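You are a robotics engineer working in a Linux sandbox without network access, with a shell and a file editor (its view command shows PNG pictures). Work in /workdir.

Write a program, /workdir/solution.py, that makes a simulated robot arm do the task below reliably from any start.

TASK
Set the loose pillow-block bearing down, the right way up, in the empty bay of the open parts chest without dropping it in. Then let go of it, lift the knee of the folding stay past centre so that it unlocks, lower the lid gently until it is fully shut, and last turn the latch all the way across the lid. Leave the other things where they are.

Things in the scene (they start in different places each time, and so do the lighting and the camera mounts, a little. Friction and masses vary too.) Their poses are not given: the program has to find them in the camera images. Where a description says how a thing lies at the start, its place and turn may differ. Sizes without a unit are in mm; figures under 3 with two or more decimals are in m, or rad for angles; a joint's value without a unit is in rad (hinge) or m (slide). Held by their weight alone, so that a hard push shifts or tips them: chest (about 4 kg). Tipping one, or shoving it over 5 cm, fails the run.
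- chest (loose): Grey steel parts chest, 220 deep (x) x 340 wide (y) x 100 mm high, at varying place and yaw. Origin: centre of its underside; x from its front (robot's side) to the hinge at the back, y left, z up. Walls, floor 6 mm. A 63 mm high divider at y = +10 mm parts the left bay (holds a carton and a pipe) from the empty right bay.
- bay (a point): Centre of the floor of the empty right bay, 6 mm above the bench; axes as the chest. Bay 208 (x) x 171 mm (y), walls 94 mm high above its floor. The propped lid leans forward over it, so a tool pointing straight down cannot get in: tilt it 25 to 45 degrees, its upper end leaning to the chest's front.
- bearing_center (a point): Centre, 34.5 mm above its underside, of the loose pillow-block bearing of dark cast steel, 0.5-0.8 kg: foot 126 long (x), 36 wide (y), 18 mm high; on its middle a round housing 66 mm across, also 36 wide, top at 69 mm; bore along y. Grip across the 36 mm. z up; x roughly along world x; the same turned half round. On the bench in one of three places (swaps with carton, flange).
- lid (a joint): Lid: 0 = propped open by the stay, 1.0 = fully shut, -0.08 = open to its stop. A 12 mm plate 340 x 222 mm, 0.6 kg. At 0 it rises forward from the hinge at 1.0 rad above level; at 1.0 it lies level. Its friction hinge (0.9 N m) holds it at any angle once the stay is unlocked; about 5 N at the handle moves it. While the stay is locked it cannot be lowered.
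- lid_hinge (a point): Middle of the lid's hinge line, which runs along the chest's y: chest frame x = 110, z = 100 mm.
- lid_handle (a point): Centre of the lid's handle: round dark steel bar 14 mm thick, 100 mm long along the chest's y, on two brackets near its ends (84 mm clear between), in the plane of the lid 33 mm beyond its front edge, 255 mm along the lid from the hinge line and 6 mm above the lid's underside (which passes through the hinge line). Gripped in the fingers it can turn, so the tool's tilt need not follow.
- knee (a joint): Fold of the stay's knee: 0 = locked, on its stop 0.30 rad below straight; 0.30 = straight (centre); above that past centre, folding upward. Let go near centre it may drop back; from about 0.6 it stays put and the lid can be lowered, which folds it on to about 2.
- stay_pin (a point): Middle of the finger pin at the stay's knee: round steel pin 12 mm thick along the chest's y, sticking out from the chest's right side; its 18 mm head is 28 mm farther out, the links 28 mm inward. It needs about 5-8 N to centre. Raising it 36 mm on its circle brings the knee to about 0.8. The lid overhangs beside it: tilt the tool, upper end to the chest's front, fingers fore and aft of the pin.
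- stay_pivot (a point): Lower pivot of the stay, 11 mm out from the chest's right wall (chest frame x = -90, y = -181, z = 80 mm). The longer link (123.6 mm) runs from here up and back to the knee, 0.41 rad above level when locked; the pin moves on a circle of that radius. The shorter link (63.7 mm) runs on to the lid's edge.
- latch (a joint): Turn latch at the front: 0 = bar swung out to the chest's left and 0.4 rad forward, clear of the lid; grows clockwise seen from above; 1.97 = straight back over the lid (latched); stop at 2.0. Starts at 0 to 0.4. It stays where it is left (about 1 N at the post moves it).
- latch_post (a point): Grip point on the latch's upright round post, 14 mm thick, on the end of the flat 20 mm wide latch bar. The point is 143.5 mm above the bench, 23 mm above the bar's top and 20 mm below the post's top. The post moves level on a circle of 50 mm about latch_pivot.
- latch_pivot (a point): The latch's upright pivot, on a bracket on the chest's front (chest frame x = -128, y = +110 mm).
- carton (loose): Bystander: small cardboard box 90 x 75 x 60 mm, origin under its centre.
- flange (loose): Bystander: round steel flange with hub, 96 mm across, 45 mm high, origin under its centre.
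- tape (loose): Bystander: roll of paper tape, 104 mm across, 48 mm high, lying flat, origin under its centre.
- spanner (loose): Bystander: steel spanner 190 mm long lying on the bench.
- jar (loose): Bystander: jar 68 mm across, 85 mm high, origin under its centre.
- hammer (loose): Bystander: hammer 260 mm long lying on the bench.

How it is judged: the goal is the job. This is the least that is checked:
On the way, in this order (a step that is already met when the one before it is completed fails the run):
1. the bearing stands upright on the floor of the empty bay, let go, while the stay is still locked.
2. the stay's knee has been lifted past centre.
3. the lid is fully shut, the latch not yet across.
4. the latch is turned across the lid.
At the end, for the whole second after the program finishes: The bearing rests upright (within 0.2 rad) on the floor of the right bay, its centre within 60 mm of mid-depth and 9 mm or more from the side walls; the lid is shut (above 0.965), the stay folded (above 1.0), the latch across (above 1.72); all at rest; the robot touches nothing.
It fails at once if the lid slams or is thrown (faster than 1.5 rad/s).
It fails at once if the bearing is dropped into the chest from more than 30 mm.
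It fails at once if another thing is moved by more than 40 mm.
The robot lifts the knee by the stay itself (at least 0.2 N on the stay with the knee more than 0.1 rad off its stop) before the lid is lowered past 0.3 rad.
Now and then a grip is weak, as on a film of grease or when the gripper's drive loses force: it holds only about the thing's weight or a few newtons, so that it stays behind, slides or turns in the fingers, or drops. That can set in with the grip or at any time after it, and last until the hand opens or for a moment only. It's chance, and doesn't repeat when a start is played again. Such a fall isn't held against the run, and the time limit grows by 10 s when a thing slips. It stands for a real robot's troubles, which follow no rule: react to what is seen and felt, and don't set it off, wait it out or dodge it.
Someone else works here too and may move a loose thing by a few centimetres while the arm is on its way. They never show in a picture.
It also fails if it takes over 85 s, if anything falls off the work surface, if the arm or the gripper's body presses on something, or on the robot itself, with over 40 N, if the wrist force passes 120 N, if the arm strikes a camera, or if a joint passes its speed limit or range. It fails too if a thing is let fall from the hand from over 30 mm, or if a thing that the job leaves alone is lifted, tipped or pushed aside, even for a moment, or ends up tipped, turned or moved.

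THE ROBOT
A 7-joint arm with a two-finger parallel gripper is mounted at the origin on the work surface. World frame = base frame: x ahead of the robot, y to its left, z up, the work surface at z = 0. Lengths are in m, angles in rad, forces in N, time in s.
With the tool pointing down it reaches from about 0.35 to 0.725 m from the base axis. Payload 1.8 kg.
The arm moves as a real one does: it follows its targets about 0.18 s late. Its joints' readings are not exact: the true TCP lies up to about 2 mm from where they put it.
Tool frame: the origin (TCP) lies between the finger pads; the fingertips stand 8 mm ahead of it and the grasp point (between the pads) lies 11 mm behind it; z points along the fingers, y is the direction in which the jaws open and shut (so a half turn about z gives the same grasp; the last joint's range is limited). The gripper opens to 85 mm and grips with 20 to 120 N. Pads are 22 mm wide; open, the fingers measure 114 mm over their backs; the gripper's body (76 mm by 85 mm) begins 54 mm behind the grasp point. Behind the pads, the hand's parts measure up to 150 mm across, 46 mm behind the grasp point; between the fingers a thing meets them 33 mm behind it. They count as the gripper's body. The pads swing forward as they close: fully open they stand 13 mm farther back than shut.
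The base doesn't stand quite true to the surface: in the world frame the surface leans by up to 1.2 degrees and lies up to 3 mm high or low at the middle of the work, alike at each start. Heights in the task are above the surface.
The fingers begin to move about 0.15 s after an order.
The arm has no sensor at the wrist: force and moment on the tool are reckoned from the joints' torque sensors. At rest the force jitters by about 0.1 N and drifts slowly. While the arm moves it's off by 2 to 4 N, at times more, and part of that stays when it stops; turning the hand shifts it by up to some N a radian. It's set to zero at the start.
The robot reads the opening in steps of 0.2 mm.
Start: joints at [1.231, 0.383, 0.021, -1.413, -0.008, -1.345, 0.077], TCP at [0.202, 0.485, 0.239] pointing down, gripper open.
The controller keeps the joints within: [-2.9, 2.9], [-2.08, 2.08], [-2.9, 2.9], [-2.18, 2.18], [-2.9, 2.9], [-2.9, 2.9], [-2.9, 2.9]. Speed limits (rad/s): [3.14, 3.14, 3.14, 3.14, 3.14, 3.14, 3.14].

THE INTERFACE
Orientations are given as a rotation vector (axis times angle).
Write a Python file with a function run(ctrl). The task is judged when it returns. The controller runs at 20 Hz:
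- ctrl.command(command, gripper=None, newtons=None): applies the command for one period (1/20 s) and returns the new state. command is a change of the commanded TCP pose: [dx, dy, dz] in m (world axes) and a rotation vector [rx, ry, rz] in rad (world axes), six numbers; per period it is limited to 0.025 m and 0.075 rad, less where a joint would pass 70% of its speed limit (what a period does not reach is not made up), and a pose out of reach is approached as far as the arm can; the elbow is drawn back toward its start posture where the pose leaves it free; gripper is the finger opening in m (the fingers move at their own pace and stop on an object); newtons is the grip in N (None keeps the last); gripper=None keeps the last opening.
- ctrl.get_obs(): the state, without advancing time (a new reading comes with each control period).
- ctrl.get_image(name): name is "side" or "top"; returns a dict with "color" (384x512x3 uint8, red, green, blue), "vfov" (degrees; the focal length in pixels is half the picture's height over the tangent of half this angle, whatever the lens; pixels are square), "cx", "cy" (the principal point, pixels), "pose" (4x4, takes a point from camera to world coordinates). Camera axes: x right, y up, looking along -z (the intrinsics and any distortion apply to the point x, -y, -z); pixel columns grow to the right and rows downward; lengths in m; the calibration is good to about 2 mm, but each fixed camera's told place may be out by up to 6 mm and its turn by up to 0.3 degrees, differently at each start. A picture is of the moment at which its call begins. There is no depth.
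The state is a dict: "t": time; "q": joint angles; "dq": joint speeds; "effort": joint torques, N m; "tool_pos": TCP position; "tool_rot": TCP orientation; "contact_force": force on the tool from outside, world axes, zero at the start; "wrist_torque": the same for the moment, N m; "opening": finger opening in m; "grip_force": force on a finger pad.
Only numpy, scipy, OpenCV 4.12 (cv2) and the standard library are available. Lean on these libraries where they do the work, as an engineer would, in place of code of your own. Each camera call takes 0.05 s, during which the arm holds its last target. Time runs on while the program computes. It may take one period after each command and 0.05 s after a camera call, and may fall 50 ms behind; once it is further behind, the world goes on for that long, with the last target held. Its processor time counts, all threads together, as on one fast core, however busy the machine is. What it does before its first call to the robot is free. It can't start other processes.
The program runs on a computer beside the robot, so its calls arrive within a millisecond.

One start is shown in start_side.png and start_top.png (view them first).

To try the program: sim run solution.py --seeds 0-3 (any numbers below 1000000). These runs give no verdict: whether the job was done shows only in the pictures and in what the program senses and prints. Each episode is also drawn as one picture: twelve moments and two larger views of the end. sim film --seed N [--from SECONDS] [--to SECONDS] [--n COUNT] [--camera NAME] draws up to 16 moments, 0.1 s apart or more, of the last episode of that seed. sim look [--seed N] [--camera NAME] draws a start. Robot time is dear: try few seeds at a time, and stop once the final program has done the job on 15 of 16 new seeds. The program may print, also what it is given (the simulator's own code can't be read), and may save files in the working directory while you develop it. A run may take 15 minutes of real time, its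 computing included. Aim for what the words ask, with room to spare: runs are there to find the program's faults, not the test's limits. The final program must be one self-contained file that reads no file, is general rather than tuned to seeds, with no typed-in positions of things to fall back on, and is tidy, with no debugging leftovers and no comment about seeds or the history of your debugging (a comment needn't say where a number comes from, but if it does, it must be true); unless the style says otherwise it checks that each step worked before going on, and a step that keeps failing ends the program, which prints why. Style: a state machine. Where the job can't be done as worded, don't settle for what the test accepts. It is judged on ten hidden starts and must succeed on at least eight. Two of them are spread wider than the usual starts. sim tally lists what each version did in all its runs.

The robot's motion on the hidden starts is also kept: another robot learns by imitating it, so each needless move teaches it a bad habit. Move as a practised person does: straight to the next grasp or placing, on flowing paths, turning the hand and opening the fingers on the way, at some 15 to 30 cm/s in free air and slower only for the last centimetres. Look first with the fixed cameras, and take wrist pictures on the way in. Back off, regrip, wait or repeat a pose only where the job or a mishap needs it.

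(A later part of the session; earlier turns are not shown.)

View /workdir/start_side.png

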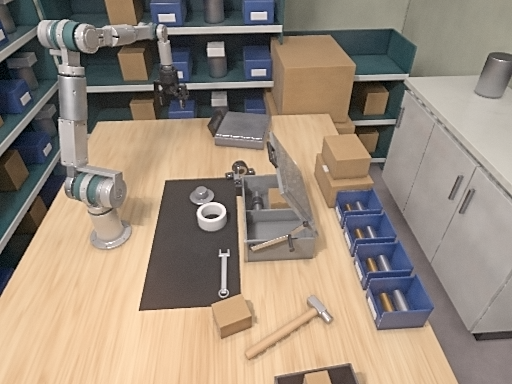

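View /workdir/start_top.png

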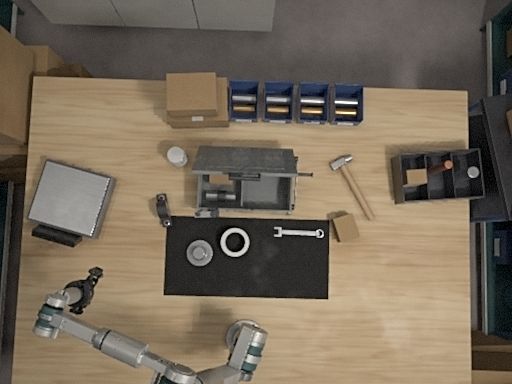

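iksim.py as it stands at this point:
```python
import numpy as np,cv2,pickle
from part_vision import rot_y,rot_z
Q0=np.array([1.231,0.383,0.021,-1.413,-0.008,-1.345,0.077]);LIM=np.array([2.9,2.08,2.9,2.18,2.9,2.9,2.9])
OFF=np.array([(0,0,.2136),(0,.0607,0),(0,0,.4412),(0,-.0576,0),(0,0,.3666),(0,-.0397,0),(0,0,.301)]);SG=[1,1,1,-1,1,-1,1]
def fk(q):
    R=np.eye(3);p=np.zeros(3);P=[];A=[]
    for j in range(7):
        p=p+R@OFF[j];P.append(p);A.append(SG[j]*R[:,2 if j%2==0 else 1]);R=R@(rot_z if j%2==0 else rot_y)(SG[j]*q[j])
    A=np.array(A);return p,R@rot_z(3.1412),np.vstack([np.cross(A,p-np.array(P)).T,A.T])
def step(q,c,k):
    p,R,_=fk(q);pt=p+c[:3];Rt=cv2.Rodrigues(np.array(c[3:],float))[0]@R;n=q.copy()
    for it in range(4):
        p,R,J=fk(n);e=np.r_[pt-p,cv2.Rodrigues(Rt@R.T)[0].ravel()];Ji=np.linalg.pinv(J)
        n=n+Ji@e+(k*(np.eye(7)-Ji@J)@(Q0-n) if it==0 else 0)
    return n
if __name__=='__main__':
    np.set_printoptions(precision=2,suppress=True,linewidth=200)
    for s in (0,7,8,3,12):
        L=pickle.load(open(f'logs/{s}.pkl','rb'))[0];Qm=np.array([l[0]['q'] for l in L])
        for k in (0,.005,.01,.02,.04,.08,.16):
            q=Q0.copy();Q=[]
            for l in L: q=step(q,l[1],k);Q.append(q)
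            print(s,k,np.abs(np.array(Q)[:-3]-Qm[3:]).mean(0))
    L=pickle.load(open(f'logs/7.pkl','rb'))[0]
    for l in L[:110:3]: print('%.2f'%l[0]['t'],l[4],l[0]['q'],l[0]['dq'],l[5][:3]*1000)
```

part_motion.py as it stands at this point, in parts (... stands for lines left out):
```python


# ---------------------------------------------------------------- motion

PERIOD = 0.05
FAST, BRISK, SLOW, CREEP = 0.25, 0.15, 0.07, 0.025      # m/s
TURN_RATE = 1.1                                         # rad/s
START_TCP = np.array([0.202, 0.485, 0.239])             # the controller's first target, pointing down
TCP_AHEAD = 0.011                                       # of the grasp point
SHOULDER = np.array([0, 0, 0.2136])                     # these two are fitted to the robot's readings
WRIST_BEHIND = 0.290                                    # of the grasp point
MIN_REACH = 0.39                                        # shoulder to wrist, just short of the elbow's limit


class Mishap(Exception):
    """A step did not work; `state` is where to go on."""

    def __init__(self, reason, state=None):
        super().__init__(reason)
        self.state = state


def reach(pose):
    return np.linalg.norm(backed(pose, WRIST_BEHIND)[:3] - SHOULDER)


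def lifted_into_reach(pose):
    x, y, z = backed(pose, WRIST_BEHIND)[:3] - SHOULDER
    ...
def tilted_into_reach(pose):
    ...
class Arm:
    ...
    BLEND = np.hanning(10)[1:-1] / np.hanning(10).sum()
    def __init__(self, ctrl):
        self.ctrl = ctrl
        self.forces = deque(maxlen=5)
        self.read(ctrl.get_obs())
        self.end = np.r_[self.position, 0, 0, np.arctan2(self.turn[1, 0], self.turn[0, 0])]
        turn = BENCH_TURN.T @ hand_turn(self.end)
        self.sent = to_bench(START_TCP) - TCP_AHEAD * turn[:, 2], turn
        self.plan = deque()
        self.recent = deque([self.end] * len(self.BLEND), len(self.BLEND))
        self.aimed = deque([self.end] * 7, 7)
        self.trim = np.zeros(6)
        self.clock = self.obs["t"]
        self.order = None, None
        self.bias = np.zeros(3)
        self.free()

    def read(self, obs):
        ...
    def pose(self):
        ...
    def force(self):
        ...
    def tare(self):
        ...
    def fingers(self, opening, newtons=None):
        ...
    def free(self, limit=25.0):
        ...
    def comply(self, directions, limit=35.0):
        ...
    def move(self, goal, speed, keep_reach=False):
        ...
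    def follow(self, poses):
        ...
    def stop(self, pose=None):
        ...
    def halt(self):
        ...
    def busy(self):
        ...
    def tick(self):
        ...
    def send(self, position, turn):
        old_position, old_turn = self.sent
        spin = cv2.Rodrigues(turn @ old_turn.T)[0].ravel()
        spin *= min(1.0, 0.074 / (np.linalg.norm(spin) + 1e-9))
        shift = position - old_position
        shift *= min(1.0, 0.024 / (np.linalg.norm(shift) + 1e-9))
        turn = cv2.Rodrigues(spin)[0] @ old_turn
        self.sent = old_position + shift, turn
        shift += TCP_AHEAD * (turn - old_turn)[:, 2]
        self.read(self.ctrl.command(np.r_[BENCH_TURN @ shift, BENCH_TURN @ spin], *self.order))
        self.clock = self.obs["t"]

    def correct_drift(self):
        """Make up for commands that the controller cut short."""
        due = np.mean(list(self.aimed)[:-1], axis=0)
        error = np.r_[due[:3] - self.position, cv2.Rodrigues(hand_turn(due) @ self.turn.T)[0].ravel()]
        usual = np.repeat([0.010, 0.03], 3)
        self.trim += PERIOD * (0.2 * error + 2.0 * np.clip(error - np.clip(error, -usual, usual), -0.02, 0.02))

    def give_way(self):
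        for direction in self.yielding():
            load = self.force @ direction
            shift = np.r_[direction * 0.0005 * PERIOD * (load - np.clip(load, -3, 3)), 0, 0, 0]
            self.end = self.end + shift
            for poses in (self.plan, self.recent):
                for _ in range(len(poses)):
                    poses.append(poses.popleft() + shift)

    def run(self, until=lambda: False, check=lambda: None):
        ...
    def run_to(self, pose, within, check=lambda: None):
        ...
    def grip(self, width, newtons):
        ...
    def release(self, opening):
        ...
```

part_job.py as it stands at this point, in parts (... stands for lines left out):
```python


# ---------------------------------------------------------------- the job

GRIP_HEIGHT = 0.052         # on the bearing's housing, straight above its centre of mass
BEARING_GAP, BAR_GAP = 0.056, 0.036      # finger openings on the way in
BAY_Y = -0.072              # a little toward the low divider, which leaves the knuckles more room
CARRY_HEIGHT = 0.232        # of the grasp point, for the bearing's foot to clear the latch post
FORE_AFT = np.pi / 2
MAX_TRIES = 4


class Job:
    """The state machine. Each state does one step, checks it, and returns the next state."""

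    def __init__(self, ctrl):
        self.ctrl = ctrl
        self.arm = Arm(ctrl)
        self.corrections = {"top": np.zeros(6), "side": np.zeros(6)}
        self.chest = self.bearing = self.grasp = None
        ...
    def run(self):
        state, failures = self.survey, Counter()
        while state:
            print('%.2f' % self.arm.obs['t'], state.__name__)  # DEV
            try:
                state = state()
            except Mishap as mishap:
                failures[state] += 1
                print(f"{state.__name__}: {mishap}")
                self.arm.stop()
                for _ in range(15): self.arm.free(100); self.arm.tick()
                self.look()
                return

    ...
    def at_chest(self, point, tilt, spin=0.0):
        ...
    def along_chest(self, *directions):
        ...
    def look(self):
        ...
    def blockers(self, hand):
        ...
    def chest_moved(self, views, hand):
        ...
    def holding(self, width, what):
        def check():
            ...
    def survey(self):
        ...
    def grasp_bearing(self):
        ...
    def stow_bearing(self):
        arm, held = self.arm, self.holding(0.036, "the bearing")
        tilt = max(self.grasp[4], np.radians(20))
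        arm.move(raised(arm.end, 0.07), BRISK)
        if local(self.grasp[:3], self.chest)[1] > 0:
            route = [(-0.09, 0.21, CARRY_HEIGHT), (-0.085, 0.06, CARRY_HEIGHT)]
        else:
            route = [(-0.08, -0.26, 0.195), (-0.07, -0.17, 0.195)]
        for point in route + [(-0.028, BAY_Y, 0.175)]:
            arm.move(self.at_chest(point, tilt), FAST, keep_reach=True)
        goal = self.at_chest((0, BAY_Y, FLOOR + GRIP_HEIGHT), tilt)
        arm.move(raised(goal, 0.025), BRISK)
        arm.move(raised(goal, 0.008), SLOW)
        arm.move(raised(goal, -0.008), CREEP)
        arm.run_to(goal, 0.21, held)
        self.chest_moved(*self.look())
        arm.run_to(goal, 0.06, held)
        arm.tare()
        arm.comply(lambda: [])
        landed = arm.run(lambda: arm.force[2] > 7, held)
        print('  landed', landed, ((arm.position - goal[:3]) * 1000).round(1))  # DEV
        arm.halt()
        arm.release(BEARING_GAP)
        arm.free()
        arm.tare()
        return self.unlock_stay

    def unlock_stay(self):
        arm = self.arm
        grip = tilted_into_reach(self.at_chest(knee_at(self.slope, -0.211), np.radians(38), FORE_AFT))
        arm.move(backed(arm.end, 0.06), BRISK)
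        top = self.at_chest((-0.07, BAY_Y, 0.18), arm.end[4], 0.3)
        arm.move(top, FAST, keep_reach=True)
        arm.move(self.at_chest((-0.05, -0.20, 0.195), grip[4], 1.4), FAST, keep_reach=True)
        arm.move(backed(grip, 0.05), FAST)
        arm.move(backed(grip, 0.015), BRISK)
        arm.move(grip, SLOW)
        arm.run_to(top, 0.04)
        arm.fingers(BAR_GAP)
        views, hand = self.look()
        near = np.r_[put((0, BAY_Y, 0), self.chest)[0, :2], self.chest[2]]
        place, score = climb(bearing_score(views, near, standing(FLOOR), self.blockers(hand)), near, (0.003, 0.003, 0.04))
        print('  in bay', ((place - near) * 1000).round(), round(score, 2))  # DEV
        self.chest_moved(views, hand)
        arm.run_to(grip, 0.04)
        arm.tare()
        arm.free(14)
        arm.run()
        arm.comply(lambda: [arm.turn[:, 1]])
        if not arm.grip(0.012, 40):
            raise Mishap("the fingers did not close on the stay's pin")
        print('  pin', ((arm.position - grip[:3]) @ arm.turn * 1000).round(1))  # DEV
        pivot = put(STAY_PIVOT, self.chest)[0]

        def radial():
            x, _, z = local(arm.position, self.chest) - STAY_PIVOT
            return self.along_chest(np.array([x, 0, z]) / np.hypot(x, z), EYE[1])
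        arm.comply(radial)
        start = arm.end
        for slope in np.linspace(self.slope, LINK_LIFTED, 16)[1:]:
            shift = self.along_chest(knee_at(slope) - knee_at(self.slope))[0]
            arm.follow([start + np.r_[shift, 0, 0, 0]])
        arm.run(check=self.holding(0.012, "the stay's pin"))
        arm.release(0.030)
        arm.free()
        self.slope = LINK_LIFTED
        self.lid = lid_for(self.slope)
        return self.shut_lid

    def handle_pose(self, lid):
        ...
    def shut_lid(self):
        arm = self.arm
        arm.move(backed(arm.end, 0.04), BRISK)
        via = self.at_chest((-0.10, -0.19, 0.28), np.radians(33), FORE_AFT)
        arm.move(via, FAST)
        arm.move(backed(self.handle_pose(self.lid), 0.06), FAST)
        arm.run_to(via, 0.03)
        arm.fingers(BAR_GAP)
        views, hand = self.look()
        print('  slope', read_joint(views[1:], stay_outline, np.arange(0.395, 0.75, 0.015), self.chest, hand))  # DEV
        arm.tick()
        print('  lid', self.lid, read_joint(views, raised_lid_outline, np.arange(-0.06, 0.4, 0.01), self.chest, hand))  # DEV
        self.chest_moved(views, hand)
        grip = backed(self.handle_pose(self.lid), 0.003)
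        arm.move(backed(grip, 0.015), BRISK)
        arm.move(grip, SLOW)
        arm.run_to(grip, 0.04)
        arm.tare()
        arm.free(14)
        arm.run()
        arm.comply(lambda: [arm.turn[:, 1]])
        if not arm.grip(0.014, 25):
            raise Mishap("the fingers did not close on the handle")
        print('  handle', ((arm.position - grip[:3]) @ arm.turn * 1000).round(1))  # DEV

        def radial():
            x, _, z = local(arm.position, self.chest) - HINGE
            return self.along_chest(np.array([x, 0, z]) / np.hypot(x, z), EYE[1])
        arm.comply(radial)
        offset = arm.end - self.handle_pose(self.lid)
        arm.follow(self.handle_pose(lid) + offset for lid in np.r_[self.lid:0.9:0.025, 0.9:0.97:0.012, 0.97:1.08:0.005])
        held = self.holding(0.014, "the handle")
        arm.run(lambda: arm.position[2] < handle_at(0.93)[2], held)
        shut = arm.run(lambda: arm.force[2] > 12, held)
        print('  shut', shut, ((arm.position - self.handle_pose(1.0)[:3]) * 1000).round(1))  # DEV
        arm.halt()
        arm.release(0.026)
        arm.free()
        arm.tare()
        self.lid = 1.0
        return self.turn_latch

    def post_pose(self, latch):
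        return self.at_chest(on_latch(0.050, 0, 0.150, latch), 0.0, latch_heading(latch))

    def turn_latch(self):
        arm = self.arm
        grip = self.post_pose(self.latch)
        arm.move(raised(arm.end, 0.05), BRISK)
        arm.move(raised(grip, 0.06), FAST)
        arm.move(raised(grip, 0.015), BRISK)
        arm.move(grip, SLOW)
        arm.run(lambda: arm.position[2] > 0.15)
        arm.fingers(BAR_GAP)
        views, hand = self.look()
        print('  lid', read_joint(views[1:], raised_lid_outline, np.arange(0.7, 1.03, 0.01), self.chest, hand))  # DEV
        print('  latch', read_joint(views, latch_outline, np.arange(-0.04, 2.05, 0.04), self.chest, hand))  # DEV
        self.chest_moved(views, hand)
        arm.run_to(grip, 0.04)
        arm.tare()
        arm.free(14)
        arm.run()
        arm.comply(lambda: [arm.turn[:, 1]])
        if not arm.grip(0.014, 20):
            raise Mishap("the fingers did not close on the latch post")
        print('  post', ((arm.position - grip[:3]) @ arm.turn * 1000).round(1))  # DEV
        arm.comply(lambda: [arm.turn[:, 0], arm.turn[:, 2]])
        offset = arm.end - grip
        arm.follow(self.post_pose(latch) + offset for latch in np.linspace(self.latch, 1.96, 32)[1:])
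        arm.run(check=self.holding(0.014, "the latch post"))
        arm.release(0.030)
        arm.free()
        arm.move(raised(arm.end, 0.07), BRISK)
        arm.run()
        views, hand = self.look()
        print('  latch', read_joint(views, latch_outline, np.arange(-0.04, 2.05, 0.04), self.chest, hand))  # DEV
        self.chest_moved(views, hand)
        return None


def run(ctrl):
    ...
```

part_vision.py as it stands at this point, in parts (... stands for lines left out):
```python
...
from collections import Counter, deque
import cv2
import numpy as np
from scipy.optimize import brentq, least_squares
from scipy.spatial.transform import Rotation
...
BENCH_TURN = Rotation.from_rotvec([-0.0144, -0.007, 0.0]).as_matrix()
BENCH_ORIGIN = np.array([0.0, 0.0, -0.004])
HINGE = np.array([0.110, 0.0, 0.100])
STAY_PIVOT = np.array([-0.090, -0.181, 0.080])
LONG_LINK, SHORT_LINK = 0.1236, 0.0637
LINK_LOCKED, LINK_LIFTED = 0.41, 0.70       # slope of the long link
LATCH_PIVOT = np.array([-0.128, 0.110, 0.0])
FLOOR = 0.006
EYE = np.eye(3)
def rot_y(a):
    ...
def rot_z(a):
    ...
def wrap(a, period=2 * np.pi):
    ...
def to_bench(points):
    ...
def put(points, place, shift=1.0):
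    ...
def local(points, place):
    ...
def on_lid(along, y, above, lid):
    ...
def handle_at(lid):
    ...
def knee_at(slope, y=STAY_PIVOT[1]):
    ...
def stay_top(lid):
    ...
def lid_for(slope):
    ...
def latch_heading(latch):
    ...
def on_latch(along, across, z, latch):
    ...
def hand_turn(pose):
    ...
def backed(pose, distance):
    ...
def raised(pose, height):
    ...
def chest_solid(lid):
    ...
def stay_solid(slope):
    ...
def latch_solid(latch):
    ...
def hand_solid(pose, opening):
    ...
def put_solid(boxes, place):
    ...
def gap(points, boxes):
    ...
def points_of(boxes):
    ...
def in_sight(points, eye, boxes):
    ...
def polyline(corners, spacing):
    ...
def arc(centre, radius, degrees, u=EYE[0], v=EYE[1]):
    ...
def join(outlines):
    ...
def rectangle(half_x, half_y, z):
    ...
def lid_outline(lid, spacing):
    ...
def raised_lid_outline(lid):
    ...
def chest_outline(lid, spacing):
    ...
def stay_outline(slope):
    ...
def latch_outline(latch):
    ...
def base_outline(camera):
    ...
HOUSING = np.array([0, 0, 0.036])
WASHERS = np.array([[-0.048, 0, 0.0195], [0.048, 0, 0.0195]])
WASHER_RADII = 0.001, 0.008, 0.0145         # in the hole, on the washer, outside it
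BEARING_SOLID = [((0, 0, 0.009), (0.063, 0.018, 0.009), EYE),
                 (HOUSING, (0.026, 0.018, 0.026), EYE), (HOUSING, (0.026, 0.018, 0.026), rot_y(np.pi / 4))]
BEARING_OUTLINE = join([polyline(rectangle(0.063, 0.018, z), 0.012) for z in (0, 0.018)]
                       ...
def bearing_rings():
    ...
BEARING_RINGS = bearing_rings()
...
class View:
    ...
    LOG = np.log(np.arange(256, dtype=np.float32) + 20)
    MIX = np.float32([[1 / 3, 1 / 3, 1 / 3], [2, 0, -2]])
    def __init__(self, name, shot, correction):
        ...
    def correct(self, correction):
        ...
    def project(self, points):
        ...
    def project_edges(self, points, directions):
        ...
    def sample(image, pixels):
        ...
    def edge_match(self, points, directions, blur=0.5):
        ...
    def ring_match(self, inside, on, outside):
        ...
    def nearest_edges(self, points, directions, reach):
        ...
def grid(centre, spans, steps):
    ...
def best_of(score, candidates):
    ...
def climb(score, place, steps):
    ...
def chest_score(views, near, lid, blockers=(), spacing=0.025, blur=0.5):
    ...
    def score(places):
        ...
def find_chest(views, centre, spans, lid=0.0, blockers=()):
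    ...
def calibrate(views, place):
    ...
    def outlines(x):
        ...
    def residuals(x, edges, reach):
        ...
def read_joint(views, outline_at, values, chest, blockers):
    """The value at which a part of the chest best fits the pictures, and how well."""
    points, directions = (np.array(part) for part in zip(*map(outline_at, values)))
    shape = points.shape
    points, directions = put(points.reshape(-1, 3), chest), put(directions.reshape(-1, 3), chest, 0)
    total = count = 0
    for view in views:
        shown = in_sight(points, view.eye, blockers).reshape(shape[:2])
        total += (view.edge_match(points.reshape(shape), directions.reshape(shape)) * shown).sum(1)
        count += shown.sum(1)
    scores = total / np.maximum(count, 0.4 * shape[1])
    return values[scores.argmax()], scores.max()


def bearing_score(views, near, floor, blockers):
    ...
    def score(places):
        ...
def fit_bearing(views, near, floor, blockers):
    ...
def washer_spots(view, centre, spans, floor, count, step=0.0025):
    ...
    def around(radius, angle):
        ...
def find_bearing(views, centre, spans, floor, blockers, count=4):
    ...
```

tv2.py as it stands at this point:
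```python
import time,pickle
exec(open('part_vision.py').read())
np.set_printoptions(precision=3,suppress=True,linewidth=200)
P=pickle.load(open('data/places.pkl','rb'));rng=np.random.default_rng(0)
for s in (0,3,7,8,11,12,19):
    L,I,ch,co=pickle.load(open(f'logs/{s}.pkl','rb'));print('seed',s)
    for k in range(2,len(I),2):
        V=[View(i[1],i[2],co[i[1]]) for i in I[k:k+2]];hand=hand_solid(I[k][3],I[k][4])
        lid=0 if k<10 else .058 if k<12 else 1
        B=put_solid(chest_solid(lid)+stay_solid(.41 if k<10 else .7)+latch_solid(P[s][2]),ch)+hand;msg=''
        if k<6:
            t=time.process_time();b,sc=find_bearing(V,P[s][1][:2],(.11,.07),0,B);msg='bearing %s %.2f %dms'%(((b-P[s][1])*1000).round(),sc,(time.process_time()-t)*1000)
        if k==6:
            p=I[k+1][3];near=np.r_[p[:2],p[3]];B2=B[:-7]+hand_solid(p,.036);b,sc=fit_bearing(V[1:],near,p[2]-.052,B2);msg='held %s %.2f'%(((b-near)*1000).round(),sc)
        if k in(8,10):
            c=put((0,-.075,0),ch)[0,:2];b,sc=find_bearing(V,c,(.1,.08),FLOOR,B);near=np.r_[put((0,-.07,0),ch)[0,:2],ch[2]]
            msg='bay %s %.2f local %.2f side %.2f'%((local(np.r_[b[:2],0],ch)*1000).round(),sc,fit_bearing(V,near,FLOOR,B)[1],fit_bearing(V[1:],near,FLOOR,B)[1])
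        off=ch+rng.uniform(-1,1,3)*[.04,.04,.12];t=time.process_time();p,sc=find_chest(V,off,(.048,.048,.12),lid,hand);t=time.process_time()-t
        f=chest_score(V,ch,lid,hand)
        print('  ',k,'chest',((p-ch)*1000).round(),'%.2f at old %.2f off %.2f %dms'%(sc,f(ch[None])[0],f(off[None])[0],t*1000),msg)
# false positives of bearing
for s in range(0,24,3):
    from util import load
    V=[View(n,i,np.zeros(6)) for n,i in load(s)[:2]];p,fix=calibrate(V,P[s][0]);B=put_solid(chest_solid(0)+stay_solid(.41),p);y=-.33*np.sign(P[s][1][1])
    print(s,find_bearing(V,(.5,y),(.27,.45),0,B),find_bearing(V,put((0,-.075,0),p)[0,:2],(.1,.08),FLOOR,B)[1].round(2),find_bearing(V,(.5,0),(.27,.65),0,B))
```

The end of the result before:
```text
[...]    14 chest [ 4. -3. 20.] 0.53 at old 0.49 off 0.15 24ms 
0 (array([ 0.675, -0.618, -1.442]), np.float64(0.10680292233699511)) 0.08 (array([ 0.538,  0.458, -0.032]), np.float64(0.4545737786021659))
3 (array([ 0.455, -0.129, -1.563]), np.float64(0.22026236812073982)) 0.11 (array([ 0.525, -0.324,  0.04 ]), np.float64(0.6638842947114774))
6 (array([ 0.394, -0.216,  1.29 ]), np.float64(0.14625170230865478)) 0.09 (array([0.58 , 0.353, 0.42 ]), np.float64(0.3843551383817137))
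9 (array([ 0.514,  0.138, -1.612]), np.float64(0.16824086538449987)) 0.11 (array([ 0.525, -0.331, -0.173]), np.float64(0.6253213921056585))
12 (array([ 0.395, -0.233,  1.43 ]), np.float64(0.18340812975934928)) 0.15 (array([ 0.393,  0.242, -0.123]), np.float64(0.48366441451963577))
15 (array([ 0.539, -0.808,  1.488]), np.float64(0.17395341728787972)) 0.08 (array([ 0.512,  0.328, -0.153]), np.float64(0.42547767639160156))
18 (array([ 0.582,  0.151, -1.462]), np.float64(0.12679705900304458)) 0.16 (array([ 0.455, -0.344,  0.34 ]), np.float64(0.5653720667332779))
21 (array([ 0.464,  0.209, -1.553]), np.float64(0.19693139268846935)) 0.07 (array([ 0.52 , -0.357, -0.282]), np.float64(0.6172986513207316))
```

```bash
cd /workdir; python3 - <<'E'
s=open('part_motion.py').read()
a=s.index('class Mishap');b=s.index('def reach(')
s=s[:a]+'''class Mishap(Exception):
    """A step did not work."""


'''+s[b:]
a=s.index('    def correct_drift');b=s.index('    def give_way')
s=s[:a]+'''    def correct_drift(self):
        """Make up for commands that the controller cut short; joint friction sorts itself out."""
        due = np.mean(list(self.aimed)[:-1], axis=0)
        error = np.r_[due[:3] - self.position, cv2.Rodrigues(hand_turn(due) @ self.turn.T)[0].ravel()]
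        strained = np.abs(self.obs["dq"]).max() > 1.6 or (np.abs(self.obs["q"]) > JOINT_RANGE - 0.02).any()
        if strained or np.linalg.norm(error[:3]) > 0.014:
            self.catch_up_until = self.clock + 1.2
        gain = 2.0 if self.clock < self.catch_up_until else 0.5
        self.trim += PERIOD * gain * np.clip(error, -0.03, 0.03)

'''+s[b:]
s=s.replace('''        self.clock = self.obs["t"]
        self.order''','''        self.clock = self.catch_up_until = self.obs["t"]
        self.order''')
s=s.replace("TURN_RATE = 1.1 ","TURN_RATE = 1.0 ").replace("START_TCP =","JOINT_RANGE = np.array([2.9, 2.08, 2.9, 2.18, 2.9, 2.9, 2.9])\nSTART_TCP =")
a=s.index('    def grip(')
s=s[:a]+'''    def arrive(self):
        """Finish the way to a grasp, feeling for anything in the way."""
        self.run_to(self.end, 0.045)
        self.tare()
        self.free(14)
        self.run()
        for _ in range(12):
            if np.linalg.norm(self.position - self.end[:3]) < 0.005:
                break
            self.catch_up_until = self.clock + 2 * PERIOD
            self.tick()

    def grip(self, width, newtons, what):
        """Close the fingers, which have to stop on something of about this width."""
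        self.tare()
        self.comply(lambda: [self.turn[:, 1]])
        self.fingers(0.0, newtons)
        openings = []
        while len(openings) < 6 or (openings[-3] - openings[-1] > 0.0005 and len(openings) < 30):
            self.tick()
            openings.append(self.opening)
        if abs(self.opening - width) > 0.005:
            raise Mishap(f"the fingers did not close on {what}")

    def holding(self, width, what):
        """A check for run() that the thing is still between the fingers."""
        def check():
            if self.opening < width - 0.006:
                raise Mishap(f"{what} slipped out of the fingers")
        return check

    def release(self, opening):
        self.fingers(opening)
        self.comply(lambda: [])
        for _ in range(20):
            self.tick()
            if self.opening > opening - 0.005:
                break
        self.tare()
        self.free()
'''
open('part_motion.py','w').write(s)
E
cat > part_job.py <<'E'


# ---------------------------------------------------------------- the job

BEARING_WIDTH, PIN_WIDTH, BAR_WIDTH = 0.036, 0.012, 0.014
BEARING_GAP, BAR_GAP = 0.058, 0.036     # finger openings on the way in
GRIP_HEIGHT = 0.052         # on the bearing's housing, straight above its centre of mass
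BAY_Y = -0.072              # a little toward the low divider, which leaves the knuckles more room
PIN_Y = -0.211
BAY_TILT = np.radians(20)   # the least that takes the wrist past the propped lid
FORE_AFT = np.pi / 2
CHEST_SEEN, BEARING_SEEN = 0.36, 0.27   # scores that count as a match
UNLOCKED, SHUT, LATCHED = 0.63, 0.975, 1.84     # long link's slope, lid and latch
MAX_MISHAPS = 4             # in any one step


class Job:
    """The state machine. Each state does one step, checks it, and returns the next state."""

    def __init__(self, ctrl):
        self.ctrl = ctrl
        self.arm = Arm(ctrl)
        self.start = self.arm.end
        self.corrections = {"top": np.zeros(6), "side": np.zeros(6)}
        self.chest = self.bearing = self.home = self.grasp = None
        self.slope, self.lid, self.latch = LINK_LOCKED, 0.0, 0.0
        self.floor = 0.0
        self.mishaps = Counter()

    def run(self):
        recovery = {self.survey: self.survey,
                    **dict.fromkeys([self.grasp_bearing, self.carry_bearing, self.set_bearing_down,
                                     self.leave_bay, self.recover_bearing], self.recover_bearing)}
        state = self.survey
        while state:
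            print('%.2f' % self.arm.obs['t'], state.__name__)  # DEV
            try:
                state = state()
            except Mishap as mishap:
                print(f"{state.__name__}: {mishap}")
                self.arm.stop()
                self.mishaps[state] += 1
                if self.mishaps[state] >= MAX_MISHAPS:
                    print(f"Giving up: {state.__name__} failed {MAX_MISHAPS} times.")
                    return
                state = recovery.get(state, self.reassess)
        print("Done: the bearing is in the bay, the lid is shut and the latch is across.")

    # ---- poses

    def at_chest(self, point, tilt, spin=0.0):
        return np.r_[put(point, self.chest)[0], self.chest[2], tilt, spin]

    def in_chest(self, pose):
        return local(pose[:3], self.chest)

    def solid(self):
        stay = stay_solid(self.slope) if self.lid < 0.2 else []
        return put_solid(chest_solid(self.lid) + stay + latch_solid(self.latch), self.chest)

    def bearing_pose(self):
        """The grasp on the bearing: tilted for the bay, within reach, and clear of the chest."""
        boxes, options = self.solid(), []
        for degrees in (30, 25, 36, 42, 20, 10, 0):
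            pose = tilted_into_reach(np.r_[self.bearing[:2], self.floor + GRIP_HEIGHT,
                                           self.bearing[2], np.radians(degrees), 0])
            hand = points_of(hand_solid(pose, BEARING_GAP)[:2])
            room = min(gap(hand + backed(pose, d)[:3] - pose[:3], boxes) for d in (0, 0.03, 0.06))
            options.append((min(room, 0.008), pose))
            if room >= 0.008:
                break
        return max(options, key=lambda option: option[0])[1]

    def pin_pose(self):
        return tilted_into_reach(self.at_chest(knee_at(self.slope, PIN_Y), np.radians(33), FORE_AFT))

    def handle_pose(self, lid):
        return tilted_into_reach(self.at_chest(handle_at(lid), np.radians(33) * (1 - lid ** 2), FORE_AFT))

    def post_pose(self, latch):
        return self.at_chest(on_latch(0.050, 0, 0.150, latch), 0.0, latch_heading(latch))

    def lid_corner_pose(self):
        """In front of the propped lid's right corner, where the side camera sees the stay."""
        return self.at_chest((-0.10, -0.19, 0.28), np.radians(33), FORE_AFT)

    def about(self, pivot):
        """The directions in which a part that turns about an axis along the chest's y cannot move."""
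        def directions():
            x, _, z = self.in_chest(self.arm.pose) - pivot
            return put([np.array([x, 0, z]) / np.hypot(x, z), EYE[1]], self.chest, 0)
        return directions

    def cross_to(self, goal, height):
        """Queue a way to a pose on the bench side, along the front of the chest where that lies between."""
        arm = self.arm
        here, there = self.in_chest(arm.end)[1], self.in_chest(goal)[1]
        if min(here, there) < 0.2 and max(here, there) > -0.2 and abs(here - there) > 0.08:
            for y in np.clip([here, there], -0.2, 0.2):
                arm.move(self.at_chest((-0.13, y, height), np.radians(8)), FAST, keep_reach=True)
        arm.move(goal, FAST, keep_reach=True)

    # ---- looking

    def look(self):
        """A picture from each camera without stopping the arm, and the hand's solid."""
        views = []
        for name, correction in self.corrections.items():
            hand = hand_solid(self.arm.pose, self.arm.opening)
            views.append(View(name, self.ctrl.get_image(name), correction))
            if self.arm.busy:
                self.arm.tick()
        return views, hand

    def track_chest(self, views, hand):
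        place, score = find_chest(views, self.chest, (0.048, 0.048, 0.12), self.lid, hand)
        print('  chest', ((place - self.chest) * 1000).round(), round(score, 2))  # DEV
        if score > max(CHEST_SEEN, chest_score(views, self.chest, self.lid, hand)(self.chest[None])[0] + 0.07):
            print('  CHEST MOVED')  # DEV
            self.chest = place
        if self.arm.busy:
            self.arm.tick()

    def bearing_moved(self, views, hand):
        blockers = self.solid() + hand
        place, score = fit_bearing(views, self.bearing, self.floor, blockers)
        print('  bearing', ((place - self.bearing) * 1000).round(), round(score, 2))  # DEV
        if score > BEARING_SEEN and np.linalg.norm((place - self.bearing)[:2]) < 0.004:
            return False
        self.arm.stop()
        place, score = find_bearing(views, self.bearing[:2], (0.11, 0.08), self.floor, blockers, count=3)
        print('  MOVED', ((place - self.bearing) * 1000).round(), round(score, 2))  # DEV
        if score < BEARING_SEEN:
            raise Mishap("the bearing is no longer in sight")
        self.bearing = place
        return True

    def bearing_in_bay(self, views, hand):
        """The bearing's place if it stands upright in the right bay, else None."""
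        side, blockers = views[1:], self.solid() + hand
        middle = np.r_[put((0, BAY_Y, 0), self.chest)[0, :2], self.chest[2]]
        place, score = fit_bearing(side, middle, FLOOR, blockers)
        if score < 0.4:
            place, score = find_bearing(side, middle[:2], (0.1, 0.085), FLOOR, blockers)
        print('  in bay', ((place - middle) * 1000).round(), round(score, 2))  # DEV
        x, y, _ = local(np.r_[place[:2], 0], self.chest)
        return place if score > BEARING_SEEN and abs(x) < 0.1 and -0.164 < y < 0.007 else None

    def bearing_on_bench(self, views, hand):
        place, score = find_bearing(views, (0.5, 0), (0.28, 0.66), 0.0, self.solid() + hand)
        print('  on bench', place.round(3), round(score, 2))  # DEV
        return place if score > BEARING_SEEN else None

    def read_slope(self, views, hand):
        return read_joint(views[1:], stay_outline, np.arange(LINK_LOCKED, 0.75, 0.015), self.chest, hand)

    def read_lid(self, views, hand, low, high):
        return read_joint(views, raised_lid_outline, np.arange(high, low, -0.01), self.chest, hand)

    def read_latch(self, views, hand, high):
        return read_joint(views, latch_outline, np.arange(0, high, 0.03), self.chest, hand)

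    # ---- states

    def survey(self):
        views, hand = self.look()
        place, score = find_chest(views[:1], (0.58, 0, 0), (0.144, 0.264, 0.48))
        if score < CHEST_SEEN:
            raise Mishap("the chest is not in sight")
        self.chest, self.corrections = calibrate(views, place)
        self.latch = self.read_latch(views, hand, 0.46)
        self.bearing = self.home = self.bearing_on_bench(views, hand)
        print('  ', self.chest.round(3), self.latch)  # DEV
        if self.bearing is None:
            raise Mishap("the bearing is not in sight")
        return self.grasp_bearing

    def grasp_bearing(self):
        arm = self.arm
        arm.fingers(BEARING_GAP)
        self.grasp = grasp = self.bearing_pose()
        self.cross_to(backed(grasp, 0.085), 0.21)
        arm.move(backed(grasp, 0.02), BRISK)
        arm.move(grasp, SLOW)
        for distance in (0.15, 0.075):
            arm.run_to(grasp, distance)
            if self.bearing_moved(*self.look()):
                return self.grasp_bearing
        arm.arrive()
        arm.grip(BEARING_WIDTH, 80, "the bearing")
        return self.carry_bearing

    def carry_bearing(self):
        arm, held = self.arm, self.arm.holding(BEARING_WIDTH, "the bearing")
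        arm.free()
        arm.move(raised(arm.end, 0.07), BRISK)
        tilt = max(self.grasp[4], BAY_TILT)
        x, y, _ = self.in_chest(self.grasp)
        if y > 0:
            route = [(-0.09, min(y, 0.22), 0.238), (-0.085, 0.06, 0.238)]
        else:
            route = [(-0.085, max(y, -0.27), 0.2), (-0.07, -0.16, 0.2)]
        for point in route + [(-0.03, BAY_Y, 0.18)]:
            arm.move(self.at_chest(point, tilt), FAST, keep_reach=True)
        arm.run(lambda: len(arm.plan) < 8, held)
        self.track_chest(*self.look())
        return self.set_bearing_down

    def set_bearing_down(self):
        arm, held = self.arm, self.arm.holding(BEARING_WIDTH, "the bearing")
        tilt = arm.end[4]
        goal = self.at_chest((0, BAY_Y, FLOOR + GRIP_HEIGHT), tilt)
        arm.move(self.at_chest((-0.025, BAY_Y, 0.165), tilt), FAST, keep_reach=True)
        arm.move(raised(goal, 0.035), BRISK)
        arm.move(raised(goal, 0.008), SLOW)
        arm.move(raised(goal, -0.012), CREEP)
        arm.run_to(goal, 0.065, held)
        arm.tare()
        arm.comply(lambda: [], 45)
        landed = arm.run(lambda: arm.force[2] > 7, held)
        print('  landed', landed, ((arm.position - goal[:3]) * 1000).round(1))  # DEV
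        arm.halt()
        if not landed or arm.position[2] > goal[2] + 0.045:
            raise Mishap("the bearing did not meet the floor of the bay")
        arm.release(BEARING_GAP)
        return self.leave_bay

    def leave_bay(self):
        arm = self.arm
        above = self.at_chest((-0.07, BAY_Y - 0.01, 0.18), arm.end[4], 0.5)
        if arm.end[2] < 0.1:
            arm.move(backed(arm.end, 0.06), BRISK)
        arm.move(above, FAST, keep_reach=True)
        arm.move(self.at_chest((-0.05, -0.20, 0.195), self.pin_pose()[4], 1.45), FAST, keep_reach=True)
        arm.run_to(above, 0.04)
        arm.fingers(BAR_GAP)
        views, hand = self.look()
        self.track_chest(views, hand)
        if self.bearing_in_bay(views, hand) is None:
            raise Mishap("the bearing does not stand upright in the bay")
        return self.unlock_stay

    def unlock_stay(self):
        arm = self.arm
        arm.fingers(BAR_GAP)
        if self.in_chest(arm.end)[1] > -0.15:
            arm.move(self.lid_corner_pose(), FAST)
        grip = self.pin_pose()
        arm.move(backed(grip, 0.05), FAST)
        arm.move(backed(grip, 0.015), BRISK)
        arm.move(grip, SLOW)
        arm.arrive()
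        arm.grip(PIN_WIDTH, 50, "the stay's pin")
        print('  pin', ((arm.position - grip[:3]) @ arm.turn * 1000).round(1))  # DEV
        arm.comply(self.about(STAY_PIVOT))
        offset = arm.end - self.at_chest(knee_at(self.slope), 0)
        arm.follow(self.at_chest(knee_at(slope), 0) + offset for slope in np.arange(LINK_LIFTED, self.slope, -0.02)[::-1])
        arm.run(check=arm.holding(PIN_WIDTH, "the stay's pin"))
        arm.release(0.030)
        self.slope, self.lid = LINK_LIFTED, lid_for(LINK_LIFTED)
        arm.move(backed(arm.end, 0.04), BRISK)
        arm.move(self.lid_corner_pose(), FAST)
        arm.move(backed(self.handle_pose(self.lid), 0.07), FAST)
        arm.run_to(self.lid_corner_pose(), 0.03)
        views, hand = self.look()
        self.track_chest(views, hand)
        self.slope = self.read_slope(views, hand)
        print('  slope', self.slope)  # DEV
        if self.slope < UNLOCKED:
            raise Mishap("the stay's knee is not past centre")
        return self.shut_lid

    def shut_lid(self):
        arm, held = self.arm, self.arm.holding(BAR_WIDTH, "the handle")
        arm.fingers(BAR_GAP if self.lid < 0.3 else 0.028)
        grip = self.handle_pose(self.lid)
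        arm.move(backed(grip, 0.06), FAST)
        arm.move(backed(grip, 0.015), BRISK)
        arm.move(grip, SLOW)
        arm.arrive()
        arm.grip(BAR_WIDTH, 25, "the handle")
        print('  handle', ((arm.position - grip[:3]) @ arm.turn * 1000).round(1))  # DEV
        arm.comply(self.about(HINGE))
        offset = arm.end - grip
        angles = np.r_[0:0.88:0.024, 0.88:0.95:0.012, 0.95:1.14:0.005]
        arm.follow(self.handle_pose(lid) + offset for lid in angles[angles > self.lid])
        if arm.run(lambda: arm.position[2] < handle_at(0.9)[2] or arm.force @ self.lid_normal() > 24, held) \
                and arm.position[2] > handle_at(0.88)[2]:
            arm.halt()
            raise Mishap("the lid will not go down")
        arm.tare()
        shut = arm.run(lambda: arm.force[2] > 9, held)
        print('  shut', shut, ((arm.position - self.handle_pose(1.0)[:3]) * 1000).round(1))  # DEV
        arm.halt()
        arm.release(0.026)
        self.lid = 1.0
        arm.move(raised(arm.end, 0.05), BRISK)
        arm.move(raised(self.post_pose(self.latch), 0.06), FAST)
        arm.run(lambda: arm.position[2] > 0.145)
        views, hand = self.look()
        self.track_chest(views, hand)
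        self.lid = self.read_lid(views[1:], hand, 0.7, 1.0)
        print('  lid', self.lid)  # DEV
        if self.lid < SHUT:
            raise Mishap("the lid is not shut")
        return self.turn_latch

    def lid_normal(self):
        x, _, z = self.in_chest(self.arm.pose) - HINGE
        return put(np.array([z, 0, -x]) / np.hypot(x, z), self.chest, 0)[0]

    def turn_latch(self):
        arm = self.arm
        arm.fingers(BAR_GAP)
        grip = self.post_pose(self.latch)
        arm.move(raised(grip, 0.055), FAST)
        arm.move(raised(grip, 0.015), BRISK)
        arm.move(grip, SLOW)
        arm.arrive()
        arm.grip(BAR_WIDTH, 20, "the latch post")
        print('  post', ((arm.position - grip[:3]) @ arm.turn * 1000).round(1))  # DEV
        arm.comply(lambda: [arm.turn[:, 0], arm.turn[:, 2]])
        offset = arm.end - grip
        arm.follow(self.post_pose(latch) + offset for latch in np.arange(1.97, self.latch, -0.05)[::-1])
        arm.run(check=arm.holding(BAR_WIDTH, "the latch post"))
        arm.release(0.030)
        arm.move(raised(arm.end, 0.07), BRISK)
        arm.run()
        self.latch = self.read_latch(*self.look(), 2.02)
        print('  latch', self.latch)  # DEV
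        if self.latch < LATCHED:
            raise Mishap("the latch is not across")
        return None

    def recover_bearing(self):
        """After a mishap with the bearing: try again with it in the hand, or find out where it stands."""
        arm = self.arm
        if arm.order[0] == 0 and abs(arm.opening - BEARING_WIDTH) < 0.005 and arm.position[2] > 0.09:
            arm.free(45)
            arm.move(backed(arm.end, 0.04), BRISK, keep_reach=True)
            arm.run()
            return self.carry_bearing
        arm.release(BEARING_GAP)
        if arm.end[2] < 0.16:
            arm.move(backed(arm.end, 0.16 - arm.end[2]), BRISK, keep_reach=True)
        for attempt in range(2):
            if attempt:
                self.cross_to(self.start, 0.24)
            arm.run()
            views, hand = self.look()
            self.track_chest(views, hand)
            place = self.bearing_in_bay(views, hand)
            if place is not None:
                return self.leave_bay
            place = self.bearing_on_bench(views, hand)
            if place is not None:
                self.bearing = place
                return self.grasp_bearing
        raise Mishap("the bearing does not stand upright on the bench or in the bay")

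    def reassess(self):
        """After a mishap at the stay, lid or latch: let go, back off, and go on from what the pictures show."""
        arm = self.arm
        arm.release(0.028)
        at_stay = self.in_chest(arm.end)[1] < -0.15
        if min(np.linalg.norm(arm.end[:3] - self.lid_corner_pose()[:3]), 1) > 0.08:
            arm.move(backed(arm.end, 0.06), BRISK, keep_reach=True)
        if at_stay:
            arm.move(self.lid_corner_pose(), FAST)
        arm.run()
        views, hand = self.look()
        self.lid = self.read_lid(views, hand, -0.09, 1.0)
        self.track_chest(views, hand)
        if self.lid < 0.15:
            self.slope = self.read_slope(views, hand)
            if self.slope < UNLOCKED:
                return self.unlock_stay
        if self.lid < SHUT:
            return self.shut_lid
        self.latch = self.read_latch(views, hand, 2.02)
        return self.turn_latch if self.latch < LATCHED else None


def run(ctrl):
    Job(ctrl).run()
E
python3 - <<'E'
s=open('/workdir/part_vision.py').read()
s=s.replace('''best fits the pictures, and how well."""''','''best fits the pictures."""''').replace("    return values[scores.argmax()], scores.max()\n","    print('    joint %.2f score %.2f' % (values[scores.argmax()], scores.max()))  # DEV\n    return values[scores.argmax()]\n")
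open('/workdir/part_vision.py','w').write(s)
E
cat > fake.py <<'E'
import sys,pickle,io,contextlib
src=''.join(l for f in ('part_vision.py','part_motion.py','part_job.py') for l in open(f) if '# DEV' not in l)
exec(src)
import iksim
from multiprocessing import Pool
np.set_printoptions(precision=3,suppress=True,linewidth=220)
class Fake:
    def __init__(s,chest,b,latch):
        s.q=iksim.Q0.copy();s.H=[s.q]*8;s.t=0;s.op=.085;s.g=.085;s.L=[];s.cut=0
    def get_obs(s):
        q=np.mean(s.H[-7:-1],0);p,R,_=iksim.fk(q);F=np.zeros(3);st=getattr(s,'state','')
        z=(to_bench(p)-.011*R[:,2])[2]
        if st=='set_bearing_down' and z<.058 and s.g==0:F[2]=10
        if st=='shut_lid' and z<.106 and s.g==0:F[2]=12
        return dict(t=s.t,q=q,dq=(s.H[-2]-s.H[-8])/.3,tool_pos=p,tool_rot=cv2.Rodrigues(R)[0].ravel(),contact_force=F,opening=s.op,grip_force=80)
    def command(s,c,g=None,n=None):
        q=iksim.step(s.q,c,.007);d=q-s.q;r=np.abs(d).max()/.11;q=s.q+d/max(1,r);s.q=np.clip(q,-iksim.LIM,iksim.LIM);s.H.append(s.q);s.t+=.05
        if g is not None:s.g=g
        w={'unlock_stay':.012,'shut_lid':.014,'turn_latch':.014}.get(s.state,.036) if s.g==0 else s.g
        s.op+=np.clip(w-s.op,-.007,.007);s.L.append((s.state,q,r,s.job.arm.pose,s.op,s.g,s.job.lid,s.job.slope,s.job.arm.end));return s.get_obs()
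class J(Job):
    def survey(s): s.chest,s.bearing,s.latch=s.truth;s.home=s.bearing;return s.grasp_bearing
    def look(s):
        for _ in range(2):
            s.ctrl.t+=.05;s.ctrl.H.append(s.ctrl.q)
            if s.arm.busy:s.arm.tick()
        return [0,0],[]
    def track_chest(s,*a):pass
    def bearing_moved(s,*a):return False
    def askew(s,*a):return False
    def bearing_in_bay(s,*a):return 1
    def read_slope(s,*a):return .7
    def read_lid(s,*a):return 1.
    def read_latch(s,*a):return 1.97
for n in 'grasp_bearing carry_bearing set_bearing_down leave_bay unlock_stay shut_lid turn_latch'.split():
    def mk(n):
        def f(s): s.ctrl.state=n;return getattr(Job,n)(s)
        f.__name__=n;return f
    setattr(J,n,mk(n))
def one(tr):
    c=Fake(*tr);j=J(c);c.job=j;j.truth=tr;o=io.StringIO()
    with contextlib.redirect_stdout(o): j.run()
    L=c.L;Q=np.array([l[1] for l in L]);r=np.array([l[2] for l in L]);ch=tr[0];worst={}
    for st,q,_,pose,op,g,lid,slope,end in L[::2]:
        if st in('unlock_stay','shut_lid','turn_latch') and (g==0 or op<.0255): continue
        H=hand_solid(pose,op);near=st in('unlock_stay','shut_lid','turn_latch') and (np.linalg.norm(pose[:3]-end[:3])<.04 or op<.031)
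        P=points_of(H[:3] if near else H)
        B=put_solid(chest_solid(lid)+(stay_solid(slope) if lid<.2 else [])+(latch_solid(tr[2]) if st!='turn_latch' else [])+[(handle_at(lid),(.007,.05,.007),EYE)],ch)
        d=gap(P,B)
        if st in('carry_bearing','set_bearing_down') and pose[2]>.075:
            R=rot_z(pose[3])@rot_y(j.grasp[4]-pose[4]);d=min(d,gap((points_of(BEARING_SOLID)-[0,0,.052])@R.T+pose[:3],B))
        worst[st]=min(worst.get(st,1),d)
    k=r.argmax()
    return '%s b%s tilt%3.0f T%.1f q4 %.2f(%s) q7 %5.2f %5.2f sp %.2f(%s) n>1 %d gaps %s %s'%(ch,local(np.r_[tr[1][:2],0],ch)[:2],np.degrees(j.grasp[4]),c.t,Q[:,3].min(),L[Q[:,3].argmin()][0][:5],Q[:,6].min(),Q[:,6].max(),r[k],L[k][0][:5],(r>1).sum(),[round(v*1000) for v in worst.values()],o.getvalue().strip()[:60] if not o.getvalue().startswith('Done') else '')
if __name__=='__main__':
    P=list(pickle.load(open('data/places.pkl','rb')).values());rng=np.random.default_rng(1)
    for i in range(16):
        ch=np.array([rng.uniform(.485,.63),rng.uniform(-.17,.17),rng.uniform(-.24,.24)]);sd=rng.choice([-1,1])
        P.append((ch,np.array([rng.uniform(.33,.58),ch[1]+sd*rng.uniform(.3,.45),rng.uniform(-.6,.6)]),rng.uniform(0,.4)))
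    with Pool(4) as p:
        for i,r in enumerate(p.map(one,P)):print(i,r)
E
OMP_NUM_THREADS=1 python3 fake.py
```

```text
0 [ 0.595 -0.029 -0.041] b[-0.077  0.484] tilt 30 T24.2 q4 -2.00(shut_) q7 -2.16  1.12 sp 1.01(leave) n>1 1 gaps [242, 22, 11, 11, 3, 21, 39] 
1 [ 0.593 -0.01   0.135] b[-0.029  0.38 ] tilt 30 T23.8 q4 -1.98(shut_) q7 -2.37  1.34 sp 1.02(carry) n>1 1 gaps [146, 22, 11, 11, 3, 20, 35] 
2 [ 0.591 -0.094 -0.118] b[-0.109  0.519] tilt 30 T24.3 q4 -1.98(shut_) q7 -2.21  1.40 sp 0.98(leave) n>1 0 gaps [279, 22, 11, 11, 3, 23, 35] 
3 [ 0.547 -0.039  0.026] b[-0.03  -0.284] tilt 30 T25.0 q4 -2.09(shut_) q7 -2.48  0.41 sp 1.04(leave) n>1 2 gaps [26, 20, 11, 11, 3, 23, 34] 
4 [ 0.613 -0.037 -0.122] b[-0.169  0.41 ] tilt 30 T24.1 q4 -1.96(shut_) q7 -1.99  1.50 sp 0.99(leave) n>1 0 gaps [180, 22, 11, 11, 3, 21, 39] 
5 [ 0.584  0.135 -0.06 ] b[-0.114  0.332] tilt 30 T23.6 q4 -2.04(unloc) q7 -1.56  1.37 sp 0.92(leave) n>1 0 gaps [91, 23, 11, 11, 3, 21, 39] 
6 [ 0.553 -0.127 -0.039] b[0.008 0.48 ] tilt 30 T24.2 q4 -2.01(shut_) q7 -2.55  0.55 sp 1.23(carry) n>1 2 gaps [218, 22, 8, 8, 3, 23, 38] 
7 [ 0.561 -0.043 -0.08 ] b[-0.098 -0.248] tilt 30 T25.4 q4 -2.07(shut_) q7 -2.35  0.47 sp 1.49(grasp) n>1 4 gaps [26, 17, 11, 11, 3, 21, 34] 
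8 [ 0.514  0.003 -0.135] b[-0.042  0.292] tilt 30 T23.6 q4 -2.18(shut_) q7 -2.46  1.37 sp 1.20(carry) n>1 2 gaps [54, 22, 8, 8, 3, 21, 39] 
9 [ 0.592  0.063 -0.077] b[-0.037 -0.398] tilt 30 T25.8 q4 -2.00(shut_) q7 -1.86  0.60 sp 0.98(leave) n>1 0 gaps [27, 33, 11, 11, 3, 23, 35] 
10 [ 0.612 -0.053 -0.103] b[-0.172  0.409] tilt 30 T23.7 q4 -1.96(shut_) q7 -2.08  1.14 sp 0.98(leave) n>1 0 gaps [171, 22, 11, 11, 3, 23, 35] 
11 [ 0.6   -0.048 -0.138] b[-0.118 -0.245] tilt 30 T25.2 q4 -2.00(shut_) q7 -2.06  0.45 sp 2.00(grasp) n>1 3 gaps [18, 19, 10, 10, 3, 23, 35] 
12 [ 0.566 -0.002 -0.086] b[-0.193  0.229] tilt 24 T23.5 q4 -2.12(grasp) q7 -2.19  1.28 sp 1.03(leave) n>1 1 gaps [35, 22, 13, 13, 3, 23, 35] 
13 [ 0.529  0.059 -0.072] b[-0.139  0.336] tilt 30 T23.6 q4 -2.14(shut_) q7 -2.22  1.55 sp 0.97(carry) n>1 0 gaps [100, 22, 11, 11, 3, 23, 35] 
14 [ 0.57  -0.018  0.11 ] b[-0.052  0.321] tilt 30 T23.6 q4 -2.03(shut_) q7 -2.45  1.26 sp 1.21(carry) n>1 2 gaps [83, 22, 7, 7, 3, 23, 38] 
15 [ 0.6    0.045 -0.134] b[-0.125  0.268] tilt 30 T23.5 q4 -2.01(unloc) q7 -1.75  1.19 sp 0.98(leave) n>1 0 gaps [26, 22, 11, 11, 3, 21, 39] 
16 [ 0.609  0.053 -0.043] b[-0.159  0.245] tilt 30 T23.3 q4 -1.97(shut_) q7 -1.86  1.34 sp 1.01(leave) n>1 1 gaps [33, 19, 11, 11, 3, 21, 39] 
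17 [ 0.555 -0.026 -0.036] b[-0.205 -0.33 ] tilt 30 T25.8 q4 -2.08(shut_) q7 -2.39  0.47 sp 1.62(grasp) n>1 3 gaps [26, 34, 11, 11, 3, 20, 38] 
18 [0.579 0.07  0.067] b[-0.151 -0.405] tilt 30 T25.6 q4 -2.04(shut_) q7 -2.14  0.50 sp 1.16(grasp) n>1 2 gaps [26, 34, 10, 10, 3, 20, 35] 
19 [ 0.608  0.048 -0.125] b[-0.308  0.337] tilt 30 T23.5 q4 -1.99(unloc) q7 -1.72  1.34 sp 0.98(leave) n>1 0 gaps [173, 23, 11, 11, 3, 21, 39] 
20 [ 0.58  -0.088  0.009] b[-0.009  0.4  ] tilt 30 T24.1 q4 -1.98(shut_) q7 -2.43  0.49 sp 1.07(carry) n>1 1 gaps [139, 22, 10, 10, 3, 23, 39] 
21 [ 0.568  0.108 -0.125] b[ 0.011 -0.467] tilt 30 T26.0 q4 -2.09(unloc) q7 -1.60  0.74 sp 0.96(carry) n>1 0 gaps [27, 24, 11, 11, 3, 23, 35] 
22 [0.566 0.058 0.046] b[-0.044 -0.308] tilt 30 T25.2 q4 -2.07(shut_) q7 -2.19  0.53 sp 1.41(grasp) n>1 2 gaps [26, 30, 10, 10, 3, 23, 35] 
23 [ 0.579  0.068 -0.118] b[-0.152 -0.527] tilt 30 T26.4 q4 -2.04(unloc) q7 -1.80  0.66 sp 0.95(leave) n>1 0 gaps [27, 24, 11, 11, 3, 23, 35] 
24 [ 0.559  0.153 -0.171] b[-0.211  0.332] tilt 30 T23.3 q4 -2.13(unloc) q7 -1.24  1.06 sp 0.85(grasp) n>1 0 gaps [100, 23, 11, 11, 3, 20, 35] 
25 [ 0.565 -0.161  0.122] b[-0.057  0.359] tilt 25 T24.0 q4 -2.13(grasp) q7 -2.66  0.35 sp 0.81(leave) n>1 0 gaps [110, 22, 13, 12, 3, 23, 35] 
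26 [ 0.551 -0.124 -0.047] b[-0.174  0.405] tilt 30 T24.1 q4 -2.02(carry) q7 -2.54  1.60 sp 1.28(carry) n>1 2 gaps [173, 22, 7, 7, 3, 20, 38] 
27 [0.627 0.157 0.108] b[-0.198 -0.322] tilt 25 T25.2 q4 -2.08(grasp) q7 -1.76  0.52 sp 0.88(leave) n>1 0 gaps [27, 24, 13, 12, 3, 20, 34] 
28 [ 0.56  -0.131  0.059] b[-0.102 -0.432] tilt 30 T26.2 q4 -1.97(shut_) q7 -2.57  0.23 sp 0.83(leave) n>1 0 gaps [26, 34, 11, 11, 3, 20, 35] 
29 [ 0.552 -0.149  0.068] b[0.018 0.389] tilt 30 T23.8 q4 -2.04(carry) q7 -2.68  1.17 sp 1.01(carry) n>1 1 gaps [152, 21, 11, 11, 3, 23, 35] 
30 [0.559 0.004 0.121] b[-0.073 -0.397] tilt 30 T25.6 q4 -2.06(shut_) q7 -2.44  0.38 sp 1.01(leave) n>1 1 gaps [26, 33, 11, 11, 3, 21, 39] 
31 [ 0.601 -0.105 -0.201] b[ 0.029 -0.432] tilt 30 T26.6 q4 -1.96(shut_) q7 -2.10  0.40 sp 0.97(leave) n>1 0 gaps [26, 32, 11, 11, 3, 21, 39] 
32 [ 0.525 -0.168  0.07 ] b[-0.01  -0.342] tilt 30 T25.8 q4 -1.99(turn_) q7 -2.71  0.25 sp 0.79(leave) n>1 0 gaps [26, 30, 11, 11, 3, 20, 35] 
33 [ 0.602  0.158 -0.168] b[-0.222  0.403] tilt 30 T23.9 q4 -2.05(unloc) q7 -1.16  1.38 sp 0.76(leave) n>1 0 gaps [178, 22, 11, 11, 3, 22, 39] 
34 [0.489 0.059 0.201] b[0.141 0.378] tilt 30 T25.7 q4 -2.18(set_b) q7 -1.09  1.35 sp 2.70(carry) n>1 3 gaps [147, 23, 14, 37, 3, 22, 34] set_bearing_down: the bearing did not meet the floor of the 
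35 [ 0.516  0.113 -0.21 ] b[-0.047  0.322] tilt 30 T23.7 q4 -2.18(unloc) q7 -1.68  1.22 sp 1.41(unloc) n>1 5 gaps [78, 23, 11, 11, 1, 22, 39] 
36 [ 0.585 -0.109 -0.05 ] b[-0.207  0.353] tilt 30 T24.0 q4 -2.01(grasp) q7 -2.36  1.72 sp 1.02(carry) n>1 1 gaps [150, 22, 11, 11, 3, 21, 39] 
37 [0.54  0.077 0.074] b[-0.134 -0.421] tilt 30 T25.4 q4 -2.12(shut_) q7 -2.28  0.58 sp 1.19(leave) n>1 2 gaps [27, 34, 11, 11, 3, 21, 39] 
38 [ 0.535  0.015 -0.146] b[-0.191  0.314] tilt 30 T24.1 q4 -2.14(shut_) q7 -2.23  1.74 sp 0.99(carry) n>1 0 gaps [104, 23, 11, 11, 3, 23, 39] 
39 [ 0.596  0.067 -0.178] b[-0.233  0.327] tilt 30 T23.4 q4 -2.04(unloc) q7 -1.57  1.12 sp 0.91(leave) n>1 0 gaps [111, 23, 11, 11, 3, 21, 39]
```

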